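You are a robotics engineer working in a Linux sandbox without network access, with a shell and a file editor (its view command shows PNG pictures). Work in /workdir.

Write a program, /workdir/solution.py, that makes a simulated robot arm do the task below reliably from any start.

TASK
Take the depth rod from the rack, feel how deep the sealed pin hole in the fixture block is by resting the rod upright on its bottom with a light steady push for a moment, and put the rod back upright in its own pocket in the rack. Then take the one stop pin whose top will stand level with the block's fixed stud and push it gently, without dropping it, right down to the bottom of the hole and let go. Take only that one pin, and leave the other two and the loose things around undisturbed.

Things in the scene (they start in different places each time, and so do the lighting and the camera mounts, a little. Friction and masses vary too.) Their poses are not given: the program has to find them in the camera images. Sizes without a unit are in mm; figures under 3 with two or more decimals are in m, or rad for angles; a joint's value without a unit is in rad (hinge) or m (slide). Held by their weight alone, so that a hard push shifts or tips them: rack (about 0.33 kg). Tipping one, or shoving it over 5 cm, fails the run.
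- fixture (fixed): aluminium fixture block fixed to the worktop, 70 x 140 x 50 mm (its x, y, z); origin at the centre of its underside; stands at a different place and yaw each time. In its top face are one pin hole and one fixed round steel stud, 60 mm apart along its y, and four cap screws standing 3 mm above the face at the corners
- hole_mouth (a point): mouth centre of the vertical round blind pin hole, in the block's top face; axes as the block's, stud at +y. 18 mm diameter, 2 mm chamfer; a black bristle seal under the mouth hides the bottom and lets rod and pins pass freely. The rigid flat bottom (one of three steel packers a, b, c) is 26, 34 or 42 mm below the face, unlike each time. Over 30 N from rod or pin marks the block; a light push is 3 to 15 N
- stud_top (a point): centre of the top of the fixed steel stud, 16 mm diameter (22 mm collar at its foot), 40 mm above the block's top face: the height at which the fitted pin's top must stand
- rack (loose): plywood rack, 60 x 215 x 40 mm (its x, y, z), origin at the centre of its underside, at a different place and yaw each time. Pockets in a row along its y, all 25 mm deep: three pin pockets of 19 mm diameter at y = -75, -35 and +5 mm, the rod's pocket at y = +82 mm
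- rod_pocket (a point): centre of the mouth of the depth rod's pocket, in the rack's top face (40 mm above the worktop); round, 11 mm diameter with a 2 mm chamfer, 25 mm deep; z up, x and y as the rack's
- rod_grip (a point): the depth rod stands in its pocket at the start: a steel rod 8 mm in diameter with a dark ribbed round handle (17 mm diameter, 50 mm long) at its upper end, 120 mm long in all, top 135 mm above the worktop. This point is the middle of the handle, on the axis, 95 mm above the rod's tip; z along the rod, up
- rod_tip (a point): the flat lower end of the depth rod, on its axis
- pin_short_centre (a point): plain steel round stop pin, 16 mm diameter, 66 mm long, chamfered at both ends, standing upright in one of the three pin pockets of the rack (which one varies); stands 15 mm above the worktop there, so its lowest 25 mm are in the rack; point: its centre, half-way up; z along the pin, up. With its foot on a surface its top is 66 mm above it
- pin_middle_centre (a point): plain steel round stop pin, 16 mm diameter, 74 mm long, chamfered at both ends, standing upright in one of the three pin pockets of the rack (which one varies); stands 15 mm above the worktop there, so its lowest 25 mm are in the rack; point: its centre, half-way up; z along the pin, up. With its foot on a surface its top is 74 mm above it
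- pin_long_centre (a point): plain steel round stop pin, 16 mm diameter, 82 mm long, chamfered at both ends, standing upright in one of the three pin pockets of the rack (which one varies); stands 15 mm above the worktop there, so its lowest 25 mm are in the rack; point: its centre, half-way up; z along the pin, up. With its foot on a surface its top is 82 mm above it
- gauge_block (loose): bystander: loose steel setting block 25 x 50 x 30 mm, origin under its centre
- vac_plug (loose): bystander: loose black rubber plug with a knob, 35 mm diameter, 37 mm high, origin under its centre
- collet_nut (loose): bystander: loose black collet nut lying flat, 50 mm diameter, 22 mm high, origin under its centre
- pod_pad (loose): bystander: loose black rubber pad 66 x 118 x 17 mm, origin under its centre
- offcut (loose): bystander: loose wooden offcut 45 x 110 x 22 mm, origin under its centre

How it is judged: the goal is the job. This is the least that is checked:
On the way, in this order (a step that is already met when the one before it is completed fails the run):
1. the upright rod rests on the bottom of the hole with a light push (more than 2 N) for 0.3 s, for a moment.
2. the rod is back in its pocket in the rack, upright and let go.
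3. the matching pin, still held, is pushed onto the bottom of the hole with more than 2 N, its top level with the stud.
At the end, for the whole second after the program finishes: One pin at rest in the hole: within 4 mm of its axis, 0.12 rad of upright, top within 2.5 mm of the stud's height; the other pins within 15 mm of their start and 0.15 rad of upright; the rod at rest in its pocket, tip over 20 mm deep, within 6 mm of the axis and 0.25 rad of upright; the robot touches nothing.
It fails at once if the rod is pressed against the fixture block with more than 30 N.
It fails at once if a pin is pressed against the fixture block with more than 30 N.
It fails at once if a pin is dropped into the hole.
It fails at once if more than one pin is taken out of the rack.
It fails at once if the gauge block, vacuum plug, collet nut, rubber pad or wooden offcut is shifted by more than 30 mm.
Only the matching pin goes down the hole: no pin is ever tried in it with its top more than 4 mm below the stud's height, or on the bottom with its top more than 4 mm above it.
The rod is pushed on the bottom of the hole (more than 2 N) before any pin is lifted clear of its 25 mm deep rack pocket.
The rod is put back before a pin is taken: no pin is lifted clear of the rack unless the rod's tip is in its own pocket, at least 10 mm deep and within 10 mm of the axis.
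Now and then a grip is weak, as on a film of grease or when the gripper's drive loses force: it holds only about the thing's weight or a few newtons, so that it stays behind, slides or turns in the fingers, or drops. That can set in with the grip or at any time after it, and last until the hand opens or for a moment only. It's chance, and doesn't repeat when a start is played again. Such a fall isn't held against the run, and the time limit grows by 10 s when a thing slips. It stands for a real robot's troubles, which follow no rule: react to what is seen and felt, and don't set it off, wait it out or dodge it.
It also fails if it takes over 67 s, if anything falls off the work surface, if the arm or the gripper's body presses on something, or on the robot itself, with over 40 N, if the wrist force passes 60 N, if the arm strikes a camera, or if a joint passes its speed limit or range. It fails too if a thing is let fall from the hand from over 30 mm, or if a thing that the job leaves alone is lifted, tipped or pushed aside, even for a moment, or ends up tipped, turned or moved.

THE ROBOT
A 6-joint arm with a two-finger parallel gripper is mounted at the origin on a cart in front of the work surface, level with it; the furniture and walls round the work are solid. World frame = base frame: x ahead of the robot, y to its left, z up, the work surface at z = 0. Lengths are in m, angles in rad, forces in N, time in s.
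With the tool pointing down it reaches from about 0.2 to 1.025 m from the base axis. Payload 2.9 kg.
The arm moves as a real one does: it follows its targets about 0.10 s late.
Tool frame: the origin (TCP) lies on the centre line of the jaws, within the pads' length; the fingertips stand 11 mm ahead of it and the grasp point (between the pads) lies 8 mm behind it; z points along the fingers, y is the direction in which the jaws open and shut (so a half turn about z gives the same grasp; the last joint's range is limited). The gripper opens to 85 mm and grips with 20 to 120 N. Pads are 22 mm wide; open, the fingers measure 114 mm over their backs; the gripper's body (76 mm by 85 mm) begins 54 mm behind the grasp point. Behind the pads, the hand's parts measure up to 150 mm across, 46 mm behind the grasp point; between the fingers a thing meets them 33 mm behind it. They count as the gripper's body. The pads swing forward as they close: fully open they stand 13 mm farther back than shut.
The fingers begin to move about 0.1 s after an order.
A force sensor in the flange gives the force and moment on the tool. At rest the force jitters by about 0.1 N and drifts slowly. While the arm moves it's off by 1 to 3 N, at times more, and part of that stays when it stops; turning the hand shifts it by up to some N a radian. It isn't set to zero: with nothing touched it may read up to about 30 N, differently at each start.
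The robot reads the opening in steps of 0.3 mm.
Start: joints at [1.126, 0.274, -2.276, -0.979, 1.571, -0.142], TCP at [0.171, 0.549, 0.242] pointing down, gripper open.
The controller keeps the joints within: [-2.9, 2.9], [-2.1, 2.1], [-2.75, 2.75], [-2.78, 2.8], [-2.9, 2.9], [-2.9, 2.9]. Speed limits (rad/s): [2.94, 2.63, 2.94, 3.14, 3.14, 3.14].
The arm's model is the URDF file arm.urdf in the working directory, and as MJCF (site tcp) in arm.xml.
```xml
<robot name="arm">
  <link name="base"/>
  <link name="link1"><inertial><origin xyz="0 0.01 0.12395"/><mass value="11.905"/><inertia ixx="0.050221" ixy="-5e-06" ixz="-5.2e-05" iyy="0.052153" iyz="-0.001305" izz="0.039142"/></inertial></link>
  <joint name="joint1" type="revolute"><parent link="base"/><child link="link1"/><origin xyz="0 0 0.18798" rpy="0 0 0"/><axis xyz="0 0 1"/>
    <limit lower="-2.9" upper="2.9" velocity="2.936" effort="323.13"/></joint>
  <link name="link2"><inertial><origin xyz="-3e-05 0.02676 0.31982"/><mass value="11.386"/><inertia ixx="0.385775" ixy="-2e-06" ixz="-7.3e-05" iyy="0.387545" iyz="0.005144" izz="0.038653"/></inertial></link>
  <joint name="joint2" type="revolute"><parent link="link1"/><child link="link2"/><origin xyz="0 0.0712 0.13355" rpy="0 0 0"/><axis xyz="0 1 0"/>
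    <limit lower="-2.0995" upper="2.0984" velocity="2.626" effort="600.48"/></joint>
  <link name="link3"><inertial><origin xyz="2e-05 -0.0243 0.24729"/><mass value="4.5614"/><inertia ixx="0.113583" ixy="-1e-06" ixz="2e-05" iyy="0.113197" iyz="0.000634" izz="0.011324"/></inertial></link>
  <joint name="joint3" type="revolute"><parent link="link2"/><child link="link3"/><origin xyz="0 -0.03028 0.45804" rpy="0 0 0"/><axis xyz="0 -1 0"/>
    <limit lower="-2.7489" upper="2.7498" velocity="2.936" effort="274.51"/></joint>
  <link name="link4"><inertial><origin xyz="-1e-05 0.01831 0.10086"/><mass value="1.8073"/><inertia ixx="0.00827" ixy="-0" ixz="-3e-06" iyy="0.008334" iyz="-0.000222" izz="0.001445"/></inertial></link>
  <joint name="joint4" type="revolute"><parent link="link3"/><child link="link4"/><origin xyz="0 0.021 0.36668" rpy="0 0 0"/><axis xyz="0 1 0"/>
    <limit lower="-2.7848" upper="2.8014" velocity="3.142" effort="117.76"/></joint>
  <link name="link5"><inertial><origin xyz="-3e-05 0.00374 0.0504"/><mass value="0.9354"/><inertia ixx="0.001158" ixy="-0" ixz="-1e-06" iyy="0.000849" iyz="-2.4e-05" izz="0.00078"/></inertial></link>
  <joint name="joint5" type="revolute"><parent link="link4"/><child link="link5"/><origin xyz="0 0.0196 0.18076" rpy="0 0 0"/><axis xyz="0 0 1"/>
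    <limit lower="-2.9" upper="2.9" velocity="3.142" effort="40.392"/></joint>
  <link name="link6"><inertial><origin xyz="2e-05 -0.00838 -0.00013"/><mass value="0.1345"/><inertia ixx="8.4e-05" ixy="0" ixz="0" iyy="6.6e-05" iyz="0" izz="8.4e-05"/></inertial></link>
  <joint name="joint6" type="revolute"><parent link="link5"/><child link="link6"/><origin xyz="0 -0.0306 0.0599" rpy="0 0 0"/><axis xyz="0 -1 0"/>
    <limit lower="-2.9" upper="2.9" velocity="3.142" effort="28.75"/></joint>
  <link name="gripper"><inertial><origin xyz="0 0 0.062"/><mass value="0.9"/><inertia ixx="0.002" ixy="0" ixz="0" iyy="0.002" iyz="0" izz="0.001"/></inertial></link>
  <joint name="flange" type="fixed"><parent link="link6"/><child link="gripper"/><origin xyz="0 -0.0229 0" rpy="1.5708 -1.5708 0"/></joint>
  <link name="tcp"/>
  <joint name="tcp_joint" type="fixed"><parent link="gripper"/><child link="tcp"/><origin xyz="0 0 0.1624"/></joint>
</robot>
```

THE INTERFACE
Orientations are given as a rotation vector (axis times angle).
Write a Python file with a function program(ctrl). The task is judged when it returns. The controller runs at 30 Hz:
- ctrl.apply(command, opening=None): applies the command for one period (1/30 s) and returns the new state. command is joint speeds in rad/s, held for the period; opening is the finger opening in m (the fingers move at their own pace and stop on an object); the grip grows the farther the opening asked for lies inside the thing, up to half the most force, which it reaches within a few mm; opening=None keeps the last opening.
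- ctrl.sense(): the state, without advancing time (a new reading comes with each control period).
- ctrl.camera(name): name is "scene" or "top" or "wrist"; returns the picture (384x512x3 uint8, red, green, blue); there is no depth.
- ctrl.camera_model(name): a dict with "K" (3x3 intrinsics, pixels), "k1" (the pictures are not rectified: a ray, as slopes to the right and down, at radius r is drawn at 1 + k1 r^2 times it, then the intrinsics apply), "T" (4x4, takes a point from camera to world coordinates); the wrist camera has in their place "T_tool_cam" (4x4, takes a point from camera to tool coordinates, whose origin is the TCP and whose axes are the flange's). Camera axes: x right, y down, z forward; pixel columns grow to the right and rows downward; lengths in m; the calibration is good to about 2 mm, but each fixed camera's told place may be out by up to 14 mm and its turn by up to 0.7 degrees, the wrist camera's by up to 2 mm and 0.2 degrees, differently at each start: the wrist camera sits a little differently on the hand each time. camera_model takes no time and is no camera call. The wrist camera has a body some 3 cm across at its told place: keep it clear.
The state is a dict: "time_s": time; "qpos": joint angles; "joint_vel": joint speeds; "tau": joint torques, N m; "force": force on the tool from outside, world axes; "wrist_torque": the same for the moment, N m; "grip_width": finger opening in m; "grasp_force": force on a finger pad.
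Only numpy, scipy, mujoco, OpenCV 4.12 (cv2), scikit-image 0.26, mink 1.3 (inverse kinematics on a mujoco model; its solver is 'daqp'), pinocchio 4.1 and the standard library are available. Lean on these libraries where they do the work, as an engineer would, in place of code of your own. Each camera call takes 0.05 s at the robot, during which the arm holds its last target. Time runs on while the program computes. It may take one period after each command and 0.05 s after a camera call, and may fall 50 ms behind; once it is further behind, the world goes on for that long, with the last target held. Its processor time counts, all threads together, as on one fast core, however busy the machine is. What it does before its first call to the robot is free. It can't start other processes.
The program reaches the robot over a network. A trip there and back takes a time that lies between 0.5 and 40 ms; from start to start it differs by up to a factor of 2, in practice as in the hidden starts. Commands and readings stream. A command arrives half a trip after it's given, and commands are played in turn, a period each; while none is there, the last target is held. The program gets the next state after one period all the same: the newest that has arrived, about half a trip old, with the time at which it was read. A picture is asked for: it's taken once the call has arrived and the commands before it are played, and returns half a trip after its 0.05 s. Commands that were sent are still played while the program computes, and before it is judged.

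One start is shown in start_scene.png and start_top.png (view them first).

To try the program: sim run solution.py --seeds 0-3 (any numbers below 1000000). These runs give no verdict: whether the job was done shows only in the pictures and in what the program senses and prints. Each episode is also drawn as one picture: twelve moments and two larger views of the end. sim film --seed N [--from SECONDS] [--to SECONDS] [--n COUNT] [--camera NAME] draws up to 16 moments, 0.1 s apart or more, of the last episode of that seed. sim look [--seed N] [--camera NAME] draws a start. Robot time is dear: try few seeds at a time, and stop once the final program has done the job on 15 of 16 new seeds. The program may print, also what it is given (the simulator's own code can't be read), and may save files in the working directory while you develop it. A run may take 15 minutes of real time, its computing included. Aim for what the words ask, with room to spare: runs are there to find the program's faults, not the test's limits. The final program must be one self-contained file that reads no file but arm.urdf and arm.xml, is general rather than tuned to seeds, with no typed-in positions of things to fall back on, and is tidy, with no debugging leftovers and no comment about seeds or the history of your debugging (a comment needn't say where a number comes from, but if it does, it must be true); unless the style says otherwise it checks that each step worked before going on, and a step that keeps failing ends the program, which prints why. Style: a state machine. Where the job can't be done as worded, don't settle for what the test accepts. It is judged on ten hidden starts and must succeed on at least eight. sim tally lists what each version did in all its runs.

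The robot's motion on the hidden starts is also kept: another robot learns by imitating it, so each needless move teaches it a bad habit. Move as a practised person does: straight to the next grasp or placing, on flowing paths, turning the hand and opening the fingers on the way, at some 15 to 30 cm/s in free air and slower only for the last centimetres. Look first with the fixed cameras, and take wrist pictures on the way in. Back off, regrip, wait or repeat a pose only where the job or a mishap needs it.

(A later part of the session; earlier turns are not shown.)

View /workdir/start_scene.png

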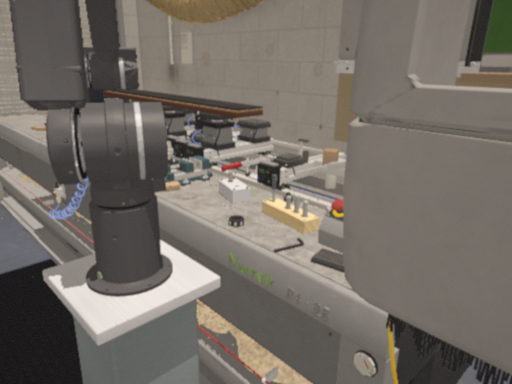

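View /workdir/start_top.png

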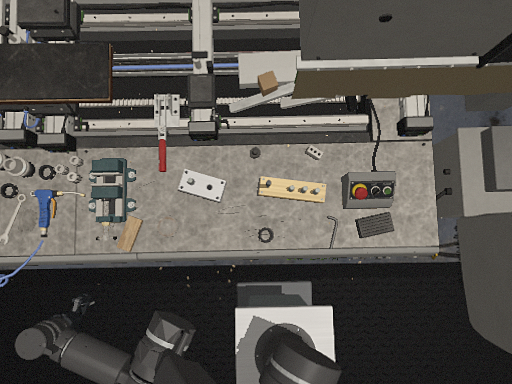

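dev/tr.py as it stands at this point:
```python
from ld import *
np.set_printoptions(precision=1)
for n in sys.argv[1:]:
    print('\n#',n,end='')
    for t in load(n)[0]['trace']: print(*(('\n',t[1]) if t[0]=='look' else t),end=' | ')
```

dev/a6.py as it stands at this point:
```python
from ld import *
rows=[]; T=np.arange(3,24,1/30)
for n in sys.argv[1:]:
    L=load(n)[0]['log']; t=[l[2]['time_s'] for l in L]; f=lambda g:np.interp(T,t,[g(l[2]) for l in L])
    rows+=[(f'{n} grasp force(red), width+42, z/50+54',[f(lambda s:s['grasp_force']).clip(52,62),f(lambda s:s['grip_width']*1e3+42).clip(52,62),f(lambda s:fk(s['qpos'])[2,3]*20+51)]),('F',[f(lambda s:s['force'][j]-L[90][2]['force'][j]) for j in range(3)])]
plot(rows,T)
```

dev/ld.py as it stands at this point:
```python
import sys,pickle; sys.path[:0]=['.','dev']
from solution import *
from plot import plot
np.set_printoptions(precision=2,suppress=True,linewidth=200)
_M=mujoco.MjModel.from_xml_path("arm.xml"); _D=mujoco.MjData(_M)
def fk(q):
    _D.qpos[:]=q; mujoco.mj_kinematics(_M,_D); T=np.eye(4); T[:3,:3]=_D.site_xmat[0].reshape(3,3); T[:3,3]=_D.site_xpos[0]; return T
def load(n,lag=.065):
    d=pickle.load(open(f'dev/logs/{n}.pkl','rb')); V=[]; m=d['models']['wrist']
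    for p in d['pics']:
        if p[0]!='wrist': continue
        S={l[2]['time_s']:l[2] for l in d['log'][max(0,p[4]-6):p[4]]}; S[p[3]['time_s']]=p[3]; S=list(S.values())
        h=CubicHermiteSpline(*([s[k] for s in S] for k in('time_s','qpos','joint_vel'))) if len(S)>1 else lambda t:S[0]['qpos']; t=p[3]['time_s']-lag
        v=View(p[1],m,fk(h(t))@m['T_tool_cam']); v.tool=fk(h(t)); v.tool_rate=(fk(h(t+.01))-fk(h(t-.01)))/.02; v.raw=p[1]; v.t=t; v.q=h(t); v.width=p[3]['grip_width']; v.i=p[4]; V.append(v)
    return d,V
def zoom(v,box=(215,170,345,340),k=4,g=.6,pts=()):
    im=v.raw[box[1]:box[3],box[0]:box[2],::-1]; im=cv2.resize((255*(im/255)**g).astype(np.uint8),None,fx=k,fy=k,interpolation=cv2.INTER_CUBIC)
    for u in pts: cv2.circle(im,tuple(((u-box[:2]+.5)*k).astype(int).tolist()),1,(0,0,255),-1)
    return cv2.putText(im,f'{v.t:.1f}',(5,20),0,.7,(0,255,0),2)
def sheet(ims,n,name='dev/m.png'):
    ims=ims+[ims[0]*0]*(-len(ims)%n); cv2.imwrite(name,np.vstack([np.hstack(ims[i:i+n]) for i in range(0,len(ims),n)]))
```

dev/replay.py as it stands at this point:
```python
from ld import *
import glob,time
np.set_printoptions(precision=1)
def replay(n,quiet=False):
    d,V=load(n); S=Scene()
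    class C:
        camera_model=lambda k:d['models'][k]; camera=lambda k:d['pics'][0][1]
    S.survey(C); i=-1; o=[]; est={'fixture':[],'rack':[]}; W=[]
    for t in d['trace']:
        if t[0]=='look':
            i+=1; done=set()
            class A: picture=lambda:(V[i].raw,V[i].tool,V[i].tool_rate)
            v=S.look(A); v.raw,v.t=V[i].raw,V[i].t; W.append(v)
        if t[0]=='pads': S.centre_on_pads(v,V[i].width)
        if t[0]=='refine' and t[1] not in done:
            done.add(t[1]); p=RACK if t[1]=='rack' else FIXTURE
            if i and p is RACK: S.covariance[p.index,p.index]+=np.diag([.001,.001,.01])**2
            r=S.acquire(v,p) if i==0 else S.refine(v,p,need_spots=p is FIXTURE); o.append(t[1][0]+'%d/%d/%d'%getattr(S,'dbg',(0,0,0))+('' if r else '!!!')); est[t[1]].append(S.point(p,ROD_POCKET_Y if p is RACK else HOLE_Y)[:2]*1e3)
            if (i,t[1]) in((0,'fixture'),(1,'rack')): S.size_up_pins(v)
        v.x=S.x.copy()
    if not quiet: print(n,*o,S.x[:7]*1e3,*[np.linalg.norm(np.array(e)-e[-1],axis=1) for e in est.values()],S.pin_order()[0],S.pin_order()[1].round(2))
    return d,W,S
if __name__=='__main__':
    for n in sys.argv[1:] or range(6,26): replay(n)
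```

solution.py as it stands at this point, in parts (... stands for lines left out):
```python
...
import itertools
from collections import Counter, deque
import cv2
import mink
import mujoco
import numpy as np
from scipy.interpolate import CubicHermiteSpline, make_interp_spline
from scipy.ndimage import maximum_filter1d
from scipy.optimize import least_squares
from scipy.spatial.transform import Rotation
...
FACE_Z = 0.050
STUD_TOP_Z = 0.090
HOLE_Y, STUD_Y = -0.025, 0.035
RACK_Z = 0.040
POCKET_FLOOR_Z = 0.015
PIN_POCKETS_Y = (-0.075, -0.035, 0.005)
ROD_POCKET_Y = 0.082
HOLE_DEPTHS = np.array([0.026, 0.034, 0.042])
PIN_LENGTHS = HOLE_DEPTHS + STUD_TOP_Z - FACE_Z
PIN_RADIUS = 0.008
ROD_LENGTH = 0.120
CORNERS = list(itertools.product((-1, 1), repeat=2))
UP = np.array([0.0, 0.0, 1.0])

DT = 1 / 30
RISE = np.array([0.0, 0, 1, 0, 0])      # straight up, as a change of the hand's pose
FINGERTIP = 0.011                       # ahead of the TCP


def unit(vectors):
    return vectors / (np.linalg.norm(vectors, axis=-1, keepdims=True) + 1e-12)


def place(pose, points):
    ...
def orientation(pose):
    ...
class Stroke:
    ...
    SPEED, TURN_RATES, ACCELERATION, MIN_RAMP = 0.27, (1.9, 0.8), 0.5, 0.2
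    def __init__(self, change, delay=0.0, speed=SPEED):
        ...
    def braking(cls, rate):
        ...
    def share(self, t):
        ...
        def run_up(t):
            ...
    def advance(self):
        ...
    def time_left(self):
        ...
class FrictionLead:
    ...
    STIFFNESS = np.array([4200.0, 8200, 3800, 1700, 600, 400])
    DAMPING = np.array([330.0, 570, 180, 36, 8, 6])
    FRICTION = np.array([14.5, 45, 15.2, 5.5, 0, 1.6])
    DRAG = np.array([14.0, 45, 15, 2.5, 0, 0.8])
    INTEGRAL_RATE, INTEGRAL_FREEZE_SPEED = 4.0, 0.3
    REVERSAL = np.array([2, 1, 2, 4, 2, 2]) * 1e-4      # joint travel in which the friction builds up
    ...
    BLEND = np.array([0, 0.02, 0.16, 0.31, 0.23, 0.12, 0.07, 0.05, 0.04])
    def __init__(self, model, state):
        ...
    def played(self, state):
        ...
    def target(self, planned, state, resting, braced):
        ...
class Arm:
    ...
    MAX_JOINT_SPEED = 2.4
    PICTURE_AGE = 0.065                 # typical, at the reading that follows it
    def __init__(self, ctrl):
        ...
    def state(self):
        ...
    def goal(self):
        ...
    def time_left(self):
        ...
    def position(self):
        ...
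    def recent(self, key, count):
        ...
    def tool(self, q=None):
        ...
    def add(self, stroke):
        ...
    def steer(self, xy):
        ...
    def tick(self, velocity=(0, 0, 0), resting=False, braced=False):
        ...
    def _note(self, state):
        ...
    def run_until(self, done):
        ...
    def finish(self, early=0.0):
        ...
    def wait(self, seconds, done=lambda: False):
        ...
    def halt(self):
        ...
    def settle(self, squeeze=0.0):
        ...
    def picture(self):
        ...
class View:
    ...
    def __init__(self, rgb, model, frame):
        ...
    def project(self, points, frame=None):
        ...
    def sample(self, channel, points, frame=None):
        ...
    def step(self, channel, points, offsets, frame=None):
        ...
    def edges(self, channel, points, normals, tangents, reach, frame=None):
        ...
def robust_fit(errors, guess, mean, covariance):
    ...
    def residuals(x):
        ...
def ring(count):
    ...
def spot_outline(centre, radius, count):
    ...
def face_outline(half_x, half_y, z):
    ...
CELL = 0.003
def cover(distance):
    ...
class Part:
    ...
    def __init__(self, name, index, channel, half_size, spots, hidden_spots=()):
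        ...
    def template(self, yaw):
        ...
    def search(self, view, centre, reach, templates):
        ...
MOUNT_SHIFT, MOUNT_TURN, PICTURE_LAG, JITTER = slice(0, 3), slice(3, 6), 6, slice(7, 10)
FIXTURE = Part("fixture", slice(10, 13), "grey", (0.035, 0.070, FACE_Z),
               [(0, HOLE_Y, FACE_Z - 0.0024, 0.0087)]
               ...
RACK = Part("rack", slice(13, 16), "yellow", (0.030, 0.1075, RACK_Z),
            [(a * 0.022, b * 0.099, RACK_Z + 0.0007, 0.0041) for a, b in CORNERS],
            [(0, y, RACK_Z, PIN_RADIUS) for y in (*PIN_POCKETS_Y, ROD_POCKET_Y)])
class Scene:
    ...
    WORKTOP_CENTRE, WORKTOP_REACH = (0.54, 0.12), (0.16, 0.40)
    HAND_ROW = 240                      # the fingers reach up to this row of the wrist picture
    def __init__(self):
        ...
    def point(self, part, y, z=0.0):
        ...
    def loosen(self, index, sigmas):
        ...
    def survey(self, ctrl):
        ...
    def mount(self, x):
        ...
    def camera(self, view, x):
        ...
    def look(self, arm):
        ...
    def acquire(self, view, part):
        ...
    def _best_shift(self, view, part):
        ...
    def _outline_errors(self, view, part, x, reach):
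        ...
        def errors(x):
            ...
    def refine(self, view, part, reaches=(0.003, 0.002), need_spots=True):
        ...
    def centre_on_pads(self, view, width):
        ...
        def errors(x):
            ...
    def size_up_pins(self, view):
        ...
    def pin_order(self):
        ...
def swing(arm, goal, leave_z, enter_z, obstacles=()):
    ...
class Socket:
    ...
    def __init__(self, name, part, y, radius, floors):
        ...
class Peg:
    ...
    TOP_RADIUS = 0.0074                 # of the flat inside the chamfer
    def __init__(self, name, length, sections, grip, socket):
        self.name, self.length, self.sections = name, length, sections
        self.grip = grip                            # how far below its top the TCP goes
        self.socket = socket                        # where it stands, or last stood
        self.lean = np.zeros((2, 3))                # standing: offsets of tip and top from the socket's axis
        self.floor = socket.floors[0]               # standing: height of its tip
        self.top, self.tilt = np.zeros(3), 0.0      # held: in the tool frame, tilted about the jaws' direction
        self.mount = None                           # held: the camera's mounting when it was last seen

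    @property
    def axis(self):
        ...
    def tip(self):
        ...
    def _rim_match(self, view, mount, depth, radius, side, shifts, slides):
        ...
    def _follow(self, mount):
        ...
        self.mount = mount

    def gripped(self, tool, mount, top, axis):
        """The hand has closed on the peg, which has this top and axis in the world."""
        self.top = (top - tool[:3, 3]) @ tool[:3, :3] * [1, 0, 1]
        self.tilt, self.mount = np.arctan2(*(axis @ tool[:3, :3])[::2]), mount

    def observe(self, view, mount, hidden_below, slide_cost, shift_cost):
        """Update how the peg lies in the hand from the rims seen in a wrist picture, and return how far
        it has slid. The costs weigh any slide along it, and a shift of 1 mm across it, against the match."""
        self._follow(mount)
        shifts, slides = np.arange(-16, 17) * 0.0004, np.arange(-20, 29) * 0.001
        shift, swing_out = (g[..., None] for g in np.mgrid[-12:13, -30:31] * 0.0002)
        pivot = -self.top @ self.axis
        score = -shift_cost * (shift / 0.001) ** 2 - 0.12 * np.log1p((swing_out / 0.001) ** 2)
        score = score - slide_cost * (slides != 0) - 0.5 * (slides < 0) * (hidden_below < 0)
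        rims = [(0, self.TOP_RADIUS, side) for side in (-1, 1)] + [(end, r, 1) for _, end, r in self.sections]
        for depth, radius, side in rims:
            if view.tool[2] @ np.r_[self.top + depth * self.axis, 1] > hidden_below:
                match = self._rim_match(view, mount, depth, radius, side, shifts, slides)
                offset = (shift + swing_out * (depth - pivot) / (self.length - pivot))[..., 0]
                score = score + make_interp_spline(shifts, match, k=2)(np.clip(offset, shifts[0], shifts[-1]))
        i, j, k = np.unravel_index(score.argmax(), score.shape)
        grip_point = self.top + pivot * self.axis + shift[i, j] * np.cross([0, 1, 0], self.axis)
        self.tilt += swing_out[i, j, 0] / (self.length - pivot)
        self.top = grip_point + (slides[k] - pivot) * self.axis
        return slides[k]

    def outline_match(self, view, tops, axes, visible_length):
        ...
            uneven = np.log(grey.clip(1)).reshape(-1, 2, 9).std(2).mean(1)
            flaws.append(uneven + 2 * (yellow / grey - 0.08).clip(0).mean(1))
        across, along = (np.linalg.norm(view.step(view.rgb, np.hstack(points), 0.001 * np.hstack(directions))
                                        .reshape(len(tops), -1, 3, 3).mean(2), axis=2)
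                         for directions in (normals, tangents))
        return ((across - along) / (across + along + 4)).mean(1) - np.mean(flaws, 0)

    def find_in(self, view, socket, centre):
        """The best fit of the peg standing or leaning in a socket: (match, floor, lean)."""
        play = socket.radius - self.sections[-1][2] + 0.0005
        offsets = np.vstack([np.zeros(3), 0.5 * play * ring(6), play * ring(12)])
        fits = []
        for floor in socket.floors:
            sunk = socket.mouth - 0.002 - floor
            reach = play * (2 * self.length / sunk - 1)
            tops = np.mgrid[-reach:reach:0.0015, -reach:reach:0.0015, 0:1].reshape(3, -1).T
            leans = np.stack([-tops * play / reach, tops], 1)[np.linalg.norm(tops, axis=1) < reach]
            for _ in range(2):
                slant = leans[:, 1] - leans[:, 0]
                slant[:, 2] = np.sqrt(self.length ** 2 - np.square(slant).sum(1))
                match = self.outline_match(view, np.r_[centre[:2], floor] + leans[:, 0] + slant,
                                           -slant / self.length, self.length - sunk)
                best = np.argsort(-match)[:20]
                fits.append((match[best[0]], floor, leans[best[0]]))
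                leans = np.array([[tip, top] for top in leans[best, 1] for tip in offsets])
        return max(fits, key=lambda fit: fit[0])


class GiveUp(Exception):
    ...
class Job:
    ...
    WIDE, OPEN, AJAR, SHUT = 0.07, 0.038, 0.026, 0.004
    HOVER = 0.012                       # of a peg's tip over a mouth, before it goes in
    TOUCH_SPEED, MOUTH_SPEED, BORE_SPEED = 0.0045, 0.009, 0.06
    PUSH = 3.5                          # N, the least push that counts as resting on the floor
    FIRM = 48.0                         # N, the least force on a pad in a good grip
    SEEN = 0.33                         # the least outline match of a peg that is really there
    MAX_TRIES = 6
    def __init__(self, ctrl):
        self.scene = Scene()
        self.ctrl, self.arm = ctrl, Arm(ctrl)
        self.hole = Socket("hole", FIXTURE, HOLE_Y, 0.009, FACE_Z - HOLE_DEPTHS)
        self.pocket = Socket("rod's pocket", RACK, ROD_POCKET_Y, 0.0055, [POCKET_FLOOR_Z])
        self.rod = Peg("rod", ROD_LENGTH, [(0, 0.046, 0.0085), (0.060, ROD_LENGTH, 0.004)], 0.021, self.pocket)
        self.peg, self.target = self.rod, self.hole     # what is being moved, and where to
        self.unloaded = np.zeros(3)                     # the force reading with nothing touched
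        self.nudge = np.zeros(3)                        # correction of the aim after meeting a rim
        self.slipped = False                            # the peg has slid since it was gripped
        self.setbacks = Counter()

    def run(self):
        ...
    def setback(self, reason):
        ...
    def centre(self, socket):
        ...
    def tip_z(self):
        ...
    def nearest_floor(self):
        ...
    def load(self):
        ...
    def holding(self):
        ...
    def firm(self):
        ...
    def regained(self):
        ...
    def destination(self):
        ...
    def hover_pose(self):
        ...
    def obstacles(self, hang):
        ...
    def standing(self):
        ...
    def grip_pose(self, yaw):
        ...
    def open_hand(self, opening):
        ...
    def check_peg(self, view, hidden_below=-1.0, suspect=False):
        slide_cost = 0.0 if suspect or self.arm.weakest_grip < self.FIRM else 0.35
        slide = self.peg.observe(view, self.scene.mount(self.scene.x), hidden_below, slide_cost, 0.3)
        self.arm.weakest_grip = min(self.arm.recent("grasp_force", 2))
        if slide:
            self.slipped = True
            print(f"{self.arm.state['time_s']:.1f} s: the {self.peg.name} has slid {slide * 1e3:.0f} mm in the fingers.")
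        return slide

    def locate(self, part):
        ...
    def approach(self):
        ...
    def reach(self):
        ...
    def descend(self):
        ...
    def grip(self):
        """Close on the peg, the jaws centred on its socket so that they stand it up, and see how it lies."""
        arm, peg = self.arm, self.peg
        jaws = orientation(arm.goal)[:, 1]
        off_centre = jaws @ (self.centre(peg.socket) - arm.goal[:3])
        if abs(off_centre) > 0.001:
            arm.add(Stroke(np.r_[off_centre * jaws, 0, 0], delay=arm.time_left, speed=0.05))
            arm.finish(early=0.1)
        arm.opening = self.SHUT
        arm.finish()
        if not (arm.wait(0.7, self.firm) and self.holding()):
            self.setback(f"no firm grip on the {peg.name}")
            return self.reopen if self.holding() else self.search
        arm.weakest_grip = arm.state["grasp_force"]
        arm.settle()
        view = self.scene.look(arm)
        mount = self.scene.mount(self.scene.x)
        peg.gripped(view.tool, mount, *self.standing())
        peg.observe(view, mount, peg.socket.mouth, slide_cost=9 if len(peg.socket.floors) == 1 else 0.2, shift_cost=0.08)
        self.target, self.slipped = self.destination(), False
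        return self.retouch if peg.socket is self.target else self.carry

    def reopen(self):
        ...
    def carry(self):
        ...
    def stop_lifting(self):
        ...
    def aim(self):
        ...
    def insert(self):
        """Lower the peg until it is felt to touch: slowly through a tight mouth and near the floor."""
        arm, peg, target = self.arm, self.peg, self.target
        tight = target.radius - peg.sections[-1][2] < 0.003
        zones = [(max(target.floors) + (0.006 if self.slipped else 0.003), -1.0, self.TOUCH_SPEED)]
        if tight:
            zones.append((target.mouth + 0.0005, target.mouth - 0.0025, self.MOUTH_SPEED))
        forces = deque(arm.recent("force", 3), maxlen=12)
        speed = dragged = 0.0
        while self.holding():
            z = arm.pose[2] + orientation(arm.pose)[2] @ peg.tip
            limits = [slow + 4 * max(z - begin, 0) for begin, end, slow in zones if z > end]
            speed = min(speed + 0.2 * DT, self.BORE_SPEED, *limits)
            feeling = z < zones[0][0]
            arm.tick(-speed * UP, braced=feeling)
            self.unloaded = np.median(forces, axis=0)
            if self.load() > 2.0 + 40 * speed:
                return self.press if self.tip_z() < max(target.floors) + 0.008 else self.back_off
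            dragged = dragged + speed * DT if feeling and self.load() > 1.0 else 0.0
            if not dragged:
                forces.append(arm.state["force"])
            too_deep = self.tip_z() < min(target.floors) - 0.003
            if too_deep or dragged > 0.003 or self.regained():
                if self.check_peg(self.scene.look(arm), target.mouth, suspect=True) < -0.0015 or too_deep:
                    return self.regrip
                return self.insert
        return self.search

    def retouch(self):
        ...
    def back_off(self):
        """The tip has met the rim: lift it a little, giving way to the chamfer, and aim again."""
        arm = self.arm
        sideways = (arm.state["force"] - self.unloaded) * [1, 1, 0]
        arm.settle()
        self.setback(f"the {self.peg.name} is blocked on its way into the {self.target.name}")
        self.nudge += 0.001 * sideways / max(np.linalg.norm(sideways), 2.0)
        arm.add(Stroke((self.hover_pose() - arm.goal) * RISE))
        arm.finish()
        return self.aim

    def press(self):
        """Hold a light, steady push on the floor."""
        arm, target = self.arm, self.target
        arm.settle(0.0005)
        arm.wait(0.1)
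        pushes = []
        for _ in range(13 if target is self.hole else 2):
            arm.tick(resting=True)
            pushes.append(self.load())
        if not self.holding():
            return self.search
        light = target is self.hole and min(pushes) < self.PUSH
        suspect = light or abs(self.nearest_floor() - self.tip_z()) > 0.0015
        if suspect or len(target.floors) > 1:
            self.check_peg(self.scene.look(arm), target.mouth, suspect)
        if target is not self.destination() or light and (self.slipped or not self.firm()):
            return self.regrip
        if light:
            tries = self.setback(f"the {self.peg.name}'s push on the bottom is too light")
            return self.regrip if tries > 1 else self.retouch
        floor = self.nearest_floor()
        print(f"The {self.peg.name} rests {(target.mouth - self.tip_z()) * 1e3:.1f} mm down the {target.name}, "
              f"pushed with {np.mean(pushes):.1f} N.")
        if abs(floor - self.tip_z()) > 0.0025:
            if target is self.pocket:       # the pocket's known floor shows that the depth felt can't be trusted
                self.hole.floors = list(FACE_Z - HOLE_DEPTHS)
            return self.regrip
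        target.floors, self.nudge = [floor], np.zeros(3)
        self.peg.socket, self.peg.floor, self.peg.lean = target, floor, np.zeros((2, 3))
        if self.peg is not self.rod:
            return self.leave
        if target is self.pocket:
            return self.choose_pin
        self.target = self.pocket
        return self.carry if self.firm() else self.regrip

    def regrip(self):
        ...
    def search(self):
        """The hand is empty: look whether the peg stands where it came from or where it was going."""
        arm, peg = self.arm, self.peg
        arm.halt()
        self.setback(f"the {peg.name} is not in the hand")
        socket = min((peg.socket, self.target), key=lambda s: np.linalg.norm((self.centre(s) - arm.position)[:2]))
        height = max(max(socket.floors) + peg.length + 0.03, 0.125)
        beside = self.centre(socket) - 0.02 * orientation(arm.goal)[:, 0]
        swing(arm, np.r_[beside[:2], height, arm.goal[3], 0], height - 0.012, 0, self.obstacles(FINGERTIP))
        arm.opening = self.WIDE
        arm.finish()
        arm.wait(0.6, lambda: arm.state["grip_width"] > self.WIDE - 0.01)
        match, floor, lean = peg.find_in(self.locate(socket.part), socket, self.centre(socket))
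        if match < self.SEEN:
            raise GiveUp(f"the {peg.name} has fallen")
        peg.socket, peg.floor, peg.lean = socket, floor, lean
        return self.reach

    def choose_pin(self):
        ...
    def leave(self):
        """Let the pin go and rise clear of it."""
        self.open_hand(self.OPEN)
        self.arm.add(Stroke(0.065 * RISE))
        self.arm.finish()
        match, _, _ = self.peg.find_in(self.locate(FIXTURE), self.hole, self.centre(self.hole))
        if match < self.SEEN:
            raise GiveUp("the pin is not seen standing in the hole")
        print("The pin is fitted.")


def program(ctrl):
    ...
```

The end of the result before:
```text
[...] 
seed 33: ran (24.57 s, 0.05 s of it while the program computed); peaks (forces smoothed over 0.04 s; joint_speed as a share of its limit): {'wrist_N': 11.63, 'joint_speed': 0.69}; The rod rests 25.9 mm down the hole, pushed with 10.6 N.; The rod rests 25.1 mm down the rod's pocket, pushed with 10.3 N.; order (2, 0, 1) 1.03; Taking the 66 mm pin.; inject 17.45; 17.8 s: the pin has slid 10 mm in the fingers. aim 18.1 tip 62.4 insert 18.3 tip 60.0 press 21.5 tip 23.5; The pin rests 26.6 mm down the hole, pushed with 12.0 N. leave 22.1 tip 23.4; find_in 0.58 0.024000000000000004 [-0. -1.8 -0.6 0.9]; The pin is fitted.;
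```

```bash
cd /workdir; python dev/tr.py 31 32| tr -s ' ' | head -32; python dev/a6.py 31 32; python - <<'E'
import sys; sys.path.insert(0,'dev')
from ld import *
ims=[]
for n,I in((31,(2,3,4,5,6)),(32,(4,5,6,7,8))):
    V=load(n)[1]; ims+=[zoom(V[i],(215,150,345,350),k=3) for i in I]
sheet(ims,5)
E
```

View /workdir/dev/m.png

View /workdir/dev/p.png

```text

# 31
 2.9 | pads [0. 0. 0. 0. 0. 0.] | refine rack True [ -0.1 0. 2.3 2.5 -6.1 -2.1 12.6 0.1 -0.2 -0.1 570. 231. -0. 537.5 -59.3 -137.1] | refine fixture True [ -0.2 0.1 2. 3.1 -7.7 -3. 9.9 0.1 -0.2 -0.1 553.7 223.7 -26.2 537.5 -58.5 -135.2] | 
 3.32 | refine rack True [ -0.2 0.1 1.7 3.5 -7.7 -3.1 14.4 -0. 0. -0. 554.7 222.9 -28.1 538. -59.3 -137.4] | refine fixture True [ -0.2 0.1 1.7 3.2 -7.4 -3.2 15.5 -0. -0. 0. 554.7 222.8 -28.7 537.9 -59.4 -137.3] | 
 4.29 | peg rod 0.0 [ 0.3 0. -21.2] [ 0.3 0. 98.8] | 
 5.84 | refine fixture True [ -0.1 0.1 1.7 3.7 -5.9 -8.8 14.5 0.1 -0.3 0.1 553.7 222.7 -22.8 538.6 -59.8 -131.4] | peg rod 0.028 [0.6 0. 6.8] [ 3. 0. 126.8] | 
 13.09 | peg rod 0.014 [ 0.9 0. 20.8] [ 3.3 0. 140.8] | 
 14.14 | peg rod 0.019 [-1.3 0. -0.7] [ -1.2 0. 119.3] | 
 14.79 | peg rod 0.022 [-1.5 0. 21.3] [ -1.2 0. 141.3] | 
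 15.8 | peg rod -0.012 [ -0.4 0. -32. ] [-1.2 0. 88. ] | 
 18.15 | peg rod -0.016 [ -0.1 0. -48. ] [-0.9 0. 72. ] | 
 18.73 | refine fixture True [ -0.1 0.1 1.7 3.4 -6. -9.3 15.1 0.1 -0.1 0.1 553.6 222.9 -22.5 538.6 -59.7 -130.9] | peg rod 0.0 [ -0.2 0. -48. ] [ 1.1 0. 72. ] | 
 20.12 | refine fixture True [ -0. 0.1 1.6 3.1 -6. -9.3 15.4 0.1 -0.1 0.1 553.6 223. -22.5 538.6 -59.6 -130.9] | peg rod 0.0 [ 0. 0. -48.] [ 1.3 0. 72. ] | 
 21.53 | refine fixture True [ -0. 0.1 1.6 3.1 -6. -9.4 15.5 0.1 -0.1 0.1 553.6 223. -22.5 538.6 -59.6 -130.8] | peg rod 0.0 [ -0.1 0. -48. ] [ 1.4 0. 72. ] | 
 22.94 | refine fixture True [ -0. 0. 1.6 3. -6.1 -9.5 15.8 0. -0.1 0.3 553.5 223.1 -22.5 538.5 -59.6 -130.8] | peg rod 0.0 [ -0.1 0. -48. ] [ 1.8 0. 72. ] | 
 24.39 | refine fixture True [ -0. 0. 1.6 2.9 -6. -9.5 15.8 0.1 -0. 0. 553.5 223.1 -22.5 538.5 -59.6 -130.8] | peg rod 0.0 [ -0.3 0. -48. ] [ 3. 0. 72.] | 
# 32
 2.62 | pads [-0.1 -0.7 -0. -0.2 -1.4 0.2] | refine rack True [ -0.1 -0.4 2.1 2. -4.6 -1.3 18.4 0.2 -0.2 -0.1 495. 291. -174.5 538.6 -4.7 49.6] | refine fixture False [ -0.1 -0.4 2.1 2. -4.6 -1.3 18.4 0.2 -0.2 -0.1 499.6 262.3 -174.5 538.6 -4.7 49.6] | 
 3.05 | refine rack True [ -0.1 -0.4 2.9 4.6 -4.5 -1.4 -3.1 -0. 0.1 0.2 493.6 265.3 -174.5 538.2 -0.6 59.4] | refine fixture True [ -0.1 -0.5 3. 4.5 -4.3 -1.2 -3.1 -0. 0.1 0.2 495.3 265.9 -146.7 538.2 -0.7 59.2] | 
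 4.04 | peg rod 0.0 [ 0.7 0. -21.2] [-0.3 0. 98.7] | 
 5.57 | refine fixture True [ -0.2 -0.8 2.6 4.2 -3.1 -7.3 -2. 0.1 -0.1 0.1 493.9 265.6 -143. 538.6 -0.8 65.5] | peg rod 0.0 [ 0.3 0. -21.2] [-0.2 0. 98.7] | 
 7.17 | refine fixture True [ -0.1 -0.7 2.2 5.6 -4. -7. -0.5 0.1 -0.1 0.1 494.2 266. -143.8 538.8 -0.6 65.2] | 
 8.6 | refine fixture True [ -0.9 -0.7 2.3 5.5 -3.2 -6.5 -5.5 -0.3 0.1 0.1 493.6 265.5 -144.4 538. -1. 64.8] | 
 11.66 | refine fixture True [ -0.8 -0.7 2.4 4.7 -2.5 -6.3 -4.8 -0.2 0.4 0.1 493.6 265.3 -144.8 538. -1.1 64.6] | 
 13.25 | refine fixture True [ -0.6 -0.8 2.4 4.3 -2. -6.9 -0.4 0.3 -0.2 0.1 493.5 265.4 -145.2 538. -1.1 65.1] | 
 15.11 | peg rod -0.002 [ -0.1 0. -21.8] [-1. 0. 98.2] | 
 17.48 | peg rod -0.001 [ 0.6 0. -22.8] [-1.9 0. 97.1] | 
 19.01 | refine rack True [ -0.6 -0.8 2.4 4.1 -1.9 -6.9 -0.4 -0.1 0.1 0.1 493.5 265.4 -145.1 538.3 -1.6 67.6] | peg rod 0.0 [ 0.8 0. -22.8] [-2.3 0. 97.1] | 
 20.6 | refine rack True [ -0.6 -0.9 2.4 4. -1.9 -6.9 -0.4 -0. -0. -0. 493.5 265.4 -145.1 538.6 -1.6 58.1] | peg rod 0.0 [ 0.8 0. -22.8] [-2.3 0. 97.1] | 
 24.56 | peg rod 0.0 [ 0.8 0. -22.8] [-2.3 0. 97.1] | 
 26.15 | refine rack True [ -0.5 -0.9 2.4 3.7 -1.8 -7.1 -0.2 -0. 0. 0. 493.5 265.4 -144.9 539.1 -1.6 48.9] | 
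 27.22 | peg pin 0.0 [ 1.3 0. -16.6] [ 0.8 0. 49.4] |
```

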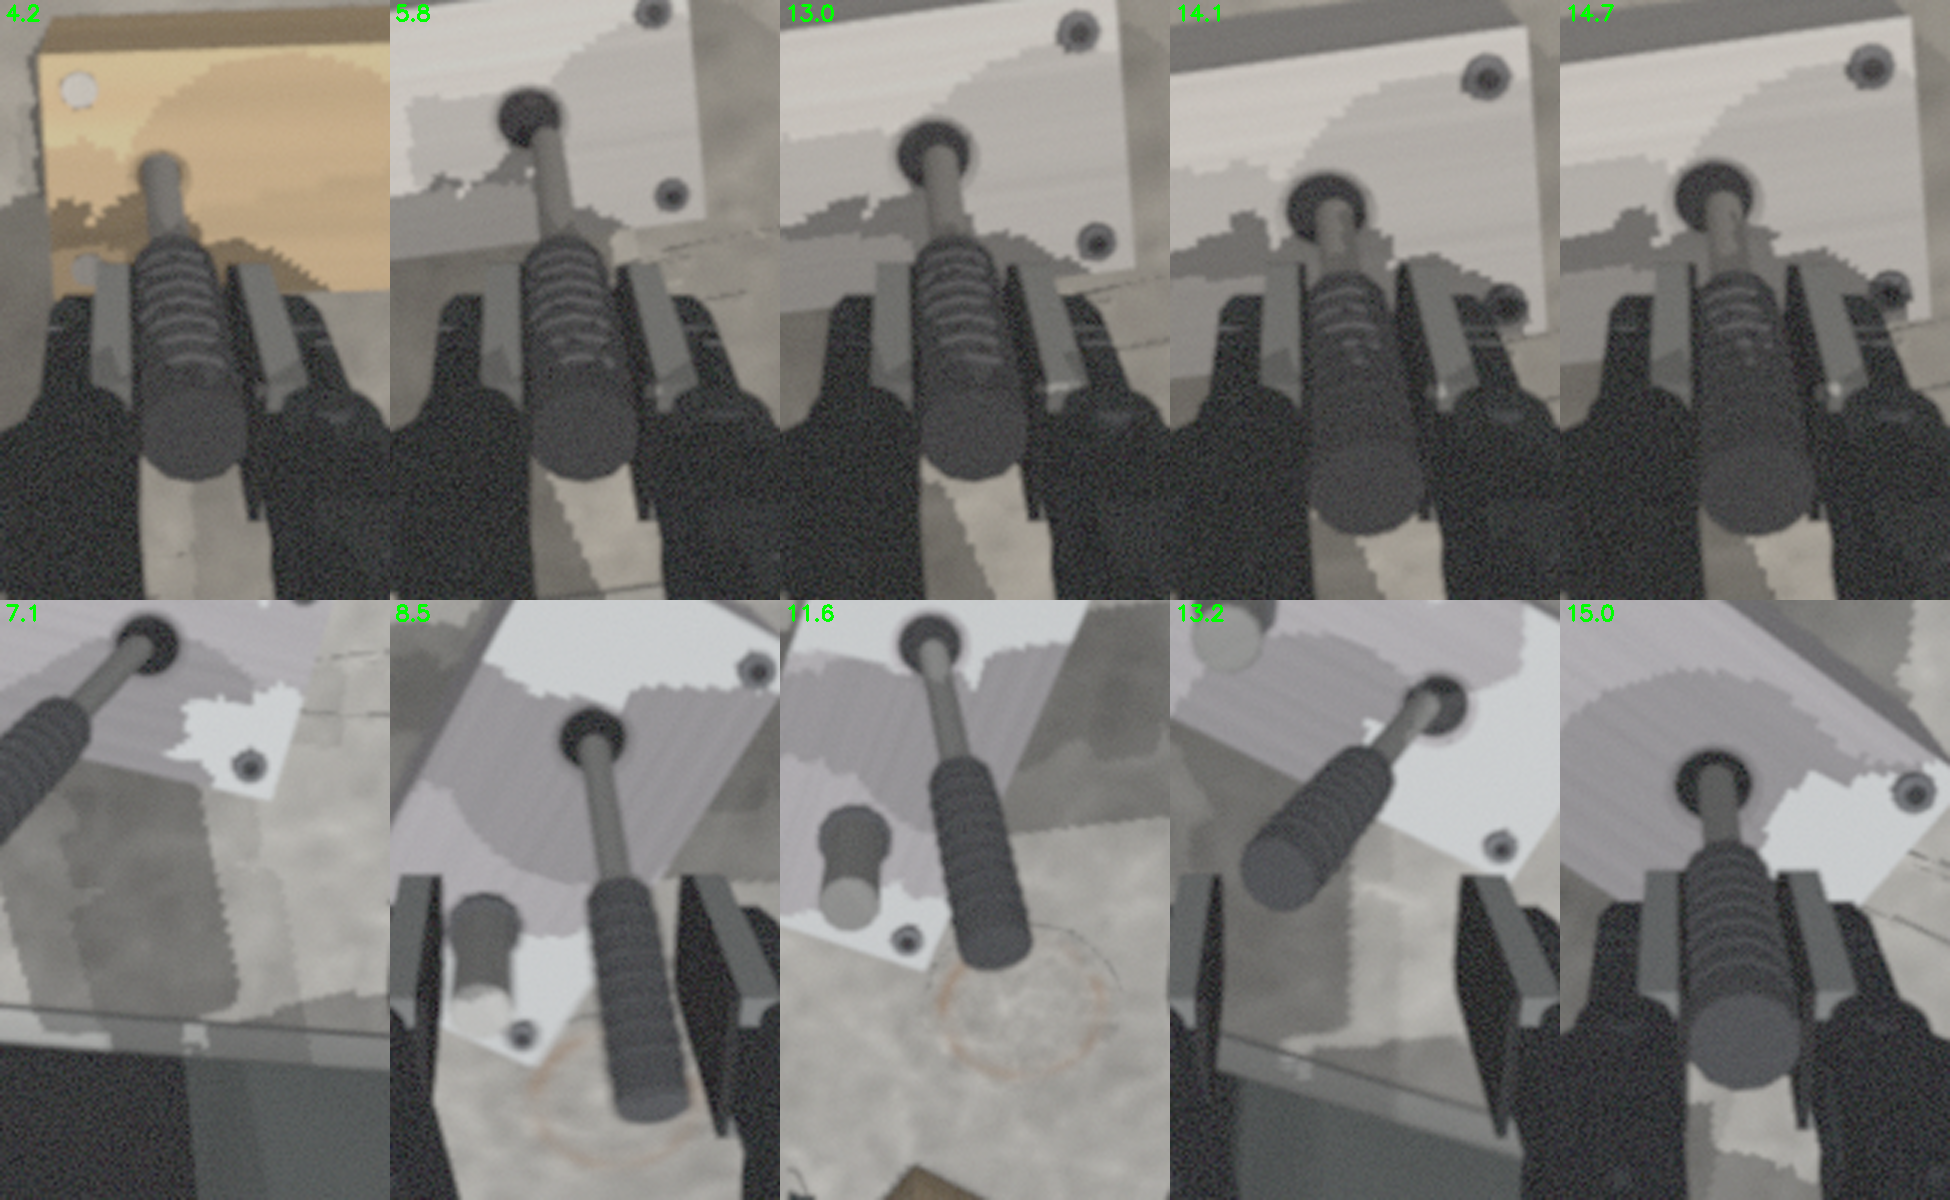

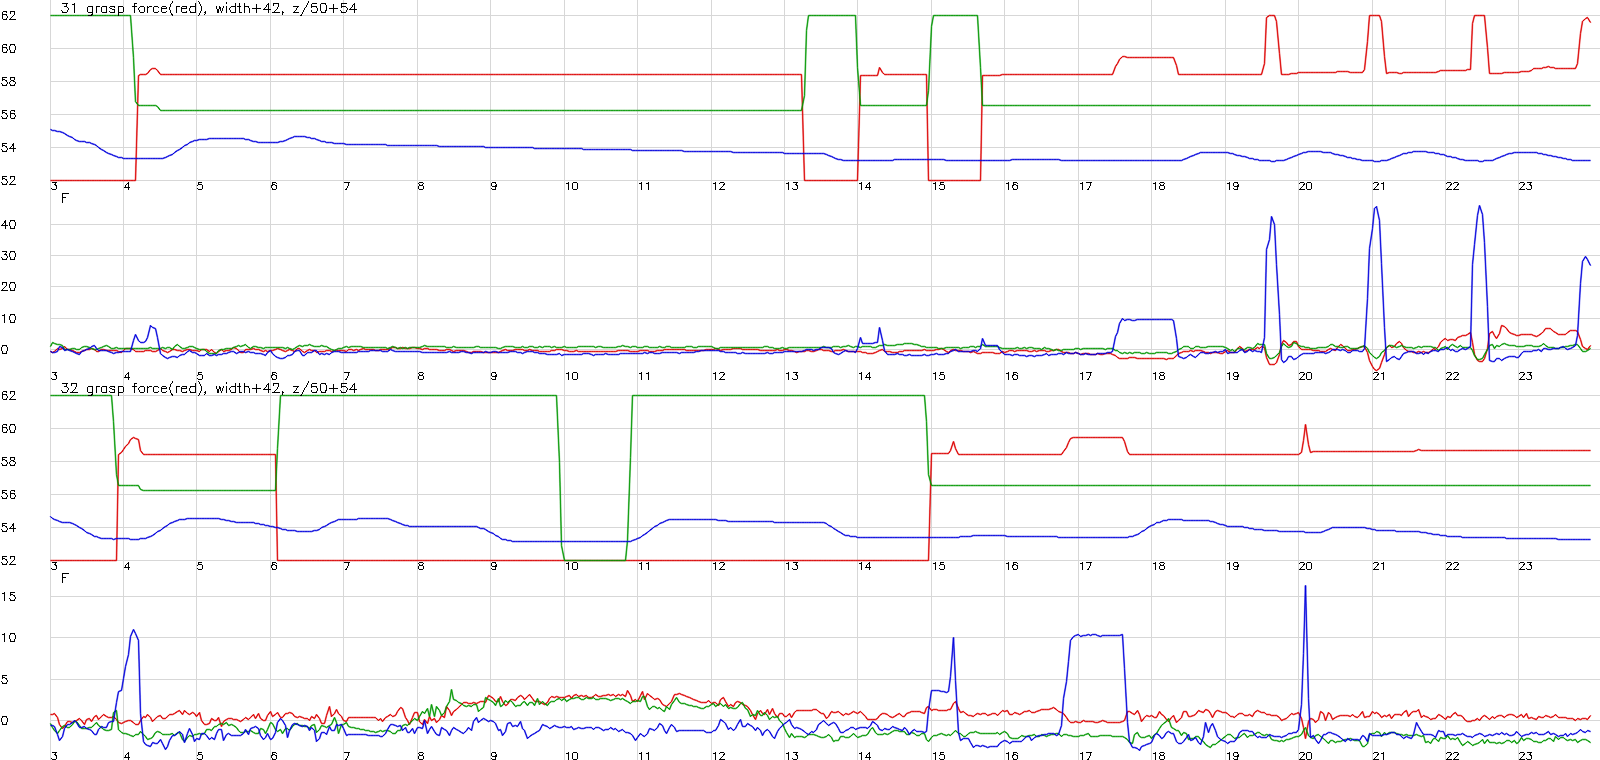

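```bash
cd /workdir; python - <<'E'
exec(open('dev/ed.py').read())
between("    def observe(self","        rims = [",'''    def _shades(self, view, mount, hidden_below, slides):
        """Log colours over the peg's top and the side of its upper section, for each slide along it."""
        across = np.cross([0, 1, 0], self.axis)
        _, end, radius = self.sections[0]
        visible = view.tool[2] @ np.r_[self.top, 1] - hidden_below
        depths = np.minimum(np.linspace(0.008, end - 0.004, 12), visible - 0.004)
        side = [depth * self.axis + radius * (np.cos(a) * across + [0, np.sin(a), 0])
                for depth in depths for a in (-0.85, 0, 0.85)]
        disc = 0.0055 * ring(18)[:, :2] @ np.array([across, [0, 1, 0]])
        points = self.top + np.vstack([disc, side]) + slides[:, None, None] * self.axis
        return np.log(view.sample(view.rgb, points, mount).clip(0) + 10)

    def observe(self, view, mount, hidden_below, slide_cost, shift_cost=0.3, slides=np.arange(-20, 29) * 0.001):
        """Update how the peg lies in the hand from its rims and shades in a wrist picture, and return how far
        it has slid. The costs weigh any slide along it, and a shift of 1 mm across it, against the match."""
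        self._follow(mount)
        pivot = -self.top @ self.axis
        slides = slides[(slides == 0) | (slides - pivot > -PALM) & (slides - pivot < FINGERTIP)]
        shift, swing_out = (g[..., None] for g in np.mgrid[-12:13, -30:31] * 0.0002)
        score = -shift_cost * (shift / 0.001) ** 2 - 0.12 * np.log1p((swing_out / 0.001) ** 2)
        score = score - slide_cost * (slides != 0) - 15 * np.abs(slides)
        if hidden_below < 0:
            score = score - 0.5 * (slides < 0)      # in free air nothing pushes it up
        if self.shades is not None:
            change = self._shades(view, mount, hidden_below, slides) - self.shades
            change = np.abs(change - np.median(change, axis=1, keepdims=True).clip(-0.25, 0.25)).mean(2)
            score = score - 3 * np.minimum(change / 0.3, 1).mean(1)
        shifts = np.arange(-16, 17) * 0.0004
''')
rep("        return slides[k]\n","        if self.shades is None:\n            self.shades = self._shades(view, mount, hidden_below, np.zeros(1))\n        return slides[k]\n")
rep("when it was last seen\n","when it was last seen\n        self.shades = None                          # how it looked when first gripped\n")
rep("FINGERTIP = 0.011                       # ahead of the TCP","FINGERTIP, PALM = 0.011, 0.041          # ahead of and behind the TCP")
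rep("slide_cost=9 if len(peg.socket.floors) == 1 else 0.2, shift_cost=0.08)","slide_cost=0, shift_cost=0.08,\n                    slides=peg.floor - np.array(peg.socket.floors))")
rep("slide_cost, 0.3)","slide_cost)")
rep("def find_in(self, view,","def find_in(self, views,")
rep("""                match = self.outline_match(view, np.r_[centre[:2], floor] + leans[:, 0] + slant,
                                           -slant / self.length, self.length - sunk)
""","""                guess = np.r_[centre[:2], floor] + leans[:, 0] + slant, -slant / self.length, self.length - sunk
                match = np.mean([self.outline_match(view, *guess) for view in views], 0)
""")
rep("find_in(self.locate(FIXTURE),","find_in([self.locate(FIXTURE)],")
between("        beside = self.centre","        if match < self.SEEN",'''        sidestep = np.r_[0.05 * orientation(arm.goal)[:2, 0], 0, 0, 0]
        above = np.r_[self.centre(socket)[:2], height, arm.goal[3], 0]
        swing(arm, above, height - 0.012, 0, self.obstacles(FINGERTIP))
        arm.opening = self.WIDE
        arm.finish()
        arm.wait(0.6, lambda: arm.state["grip_width"] > self.WIDE - 0.01)
        views = [self.locate(socket.part)]
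        arm.add(Stroke(-sidestep))          # one view alone can't tell height from lean
        arm.finish()
        views.append(self.locate(socket.part))
        match, floor, lean = peg.find_in(views, socket, self.centre(socket))
''')
rep("        forces = deque(arm.recent","        if self.blocked_at is not None:\n            begin = self.blocked_at + orientation(arm.pose)[2] @ peg.tip + 0.002\n            zones.append((begin, begin - 0.005, self.TOUCH_SPEED))\n        forces = deque(arm.recent")
rep("        self.nudge += ","        self.blocked_at = arm.position[2]\n        self.nudge += ")
rep("target.floors, self.nudge = [floor], np.zeros(3)","target.floors, self.nudge, self.blocked_at = [floor], np.zeros(3), None")
rep("        self.slipped = False  ","        self.blocked_at = None                          # the TCP's height when it met that rim\n        self.slipped = False  ")
save()
E
cat > dev/a10.py <<'E'
from replay import *
import copy
from multiprocessing import Pool
TRUE={7:('pin',15.1,19.3,.0025),9:('rod',5.5,99,.0038),33:('pin',17.5,99,.0094)}
def run(n):
    d,W,S=replay(n,True); i=-1; pegs={}; out=[]
    for t in d['trace']:
        if t[0]=='look': i+=1
        if t[0]!='peg': continue
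        v=W[i]; mt=S.mount(v.x); top,tip=t[3]/1e3,t[4]/1e3; L=round(np.linalg.norm(tip-top),3)
        if (n==31 and v.t>13.5) or (n in(21,22,30,32) and t[1]=='rod' and i>3) or (n==7 and v.t>19.3): continue
        if t[1] not in pegs:
            sk=Socket('',RACK,0,0,[.015]); p=Peg('rod',.12,[(0,.046,.0085),(.06,.12,.004)],.021,sk) if t[1]=='rod' else Peg('pin',L,[(0,L-.0015,.0077)],.017,sk)
            p.top=top; p.mount=mt; p.observe(v,mt,.04,0,.08,np.zeros(1)); pegs[t[1]]=p; continue
        p0=pegs[t[1]]; tr=TRUE.get(n,(0,)*4); true=tr[3] if tr[0]==t[1] and tr[1]<v.t<tr[2] else 0
        hid=.05 if v.tool[2]@np.r_[p0.tip,1]<.04 else -1; r=[]
        for s,c in [(0,.35),(0,0),(.003,0),(.005,.35),(.012,.35),(.018,.35)]+([(-.003,0),(-.008,.35),(-.018,0)] if hid>0 else []):
            p=copy.deepcopy(p0); p._follow(mt); p.top=p.top-s*p.axis; r.append(round((p.observe(v,mt,hid,c)-s-true)*1e3))
        out.append((n,t[1],round(v.t,1),hid,r))
    return out
if __name__=='__main__':
    R=sum(Pool(4).map(run,[int(a) for a in sys.argv[1:]] or [*range(6,26),30,31,32,33]),[]); print(len(R),'pictures')
    for r in R:
        if r[4][0] or max(map(abs,r[4]))>1: print(r)
E
python dev/a10.py
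```

```text
84 pictures
(7, 'pin', 17.1, -1, [-2, -2, -2, -2, -1, -1])
(8, 'pin', 19.3, -1, [0, 0, -2, -2, -2, -2])
(9, 'rod', 5.6, -1, [-3, -3, -3, -3, -3, -3])
(10, 'pin', 17.2, -1, [0, 0, -1, -1, -2, -2])
(13, 'pin', 20.4, -1, [0, 0, -2, -2, -2, -2])
(15, 'pin', 20.5, -1, [0, 0, -1, -5, -1, -1])
(17, 'pin', 17.7, -1, [0, 0, -1, -1, -1, -2])
(18, 'pin', 21.9, -1, [0, 0, -1, -1, -1, -2])
(20, 'pin', 21.9, -1, [0, 0, 0, -5, -1, -1])
(22, 'pin', 26.3, -1, [0, 0, -1, -5, -1, -1])
(24, 'pin', 21.2, -1, [0, 0, -1, -1, -1, -2])
(24, 'pin', 24.3, 0.05, [0, 0, -1, -2, -1, -1, 0, 0, 0])
(31, 'rod', 13.0, 0.05, [0, 0, 0, 0, -12, 1, 0, 0, 0])
(33, 'pin', 17.7, -1, [1, 1, 1, 1, 0, 1])
(33, 'pin', 18.2, -1, [1, 1, 1, 1, 1, 1])
```

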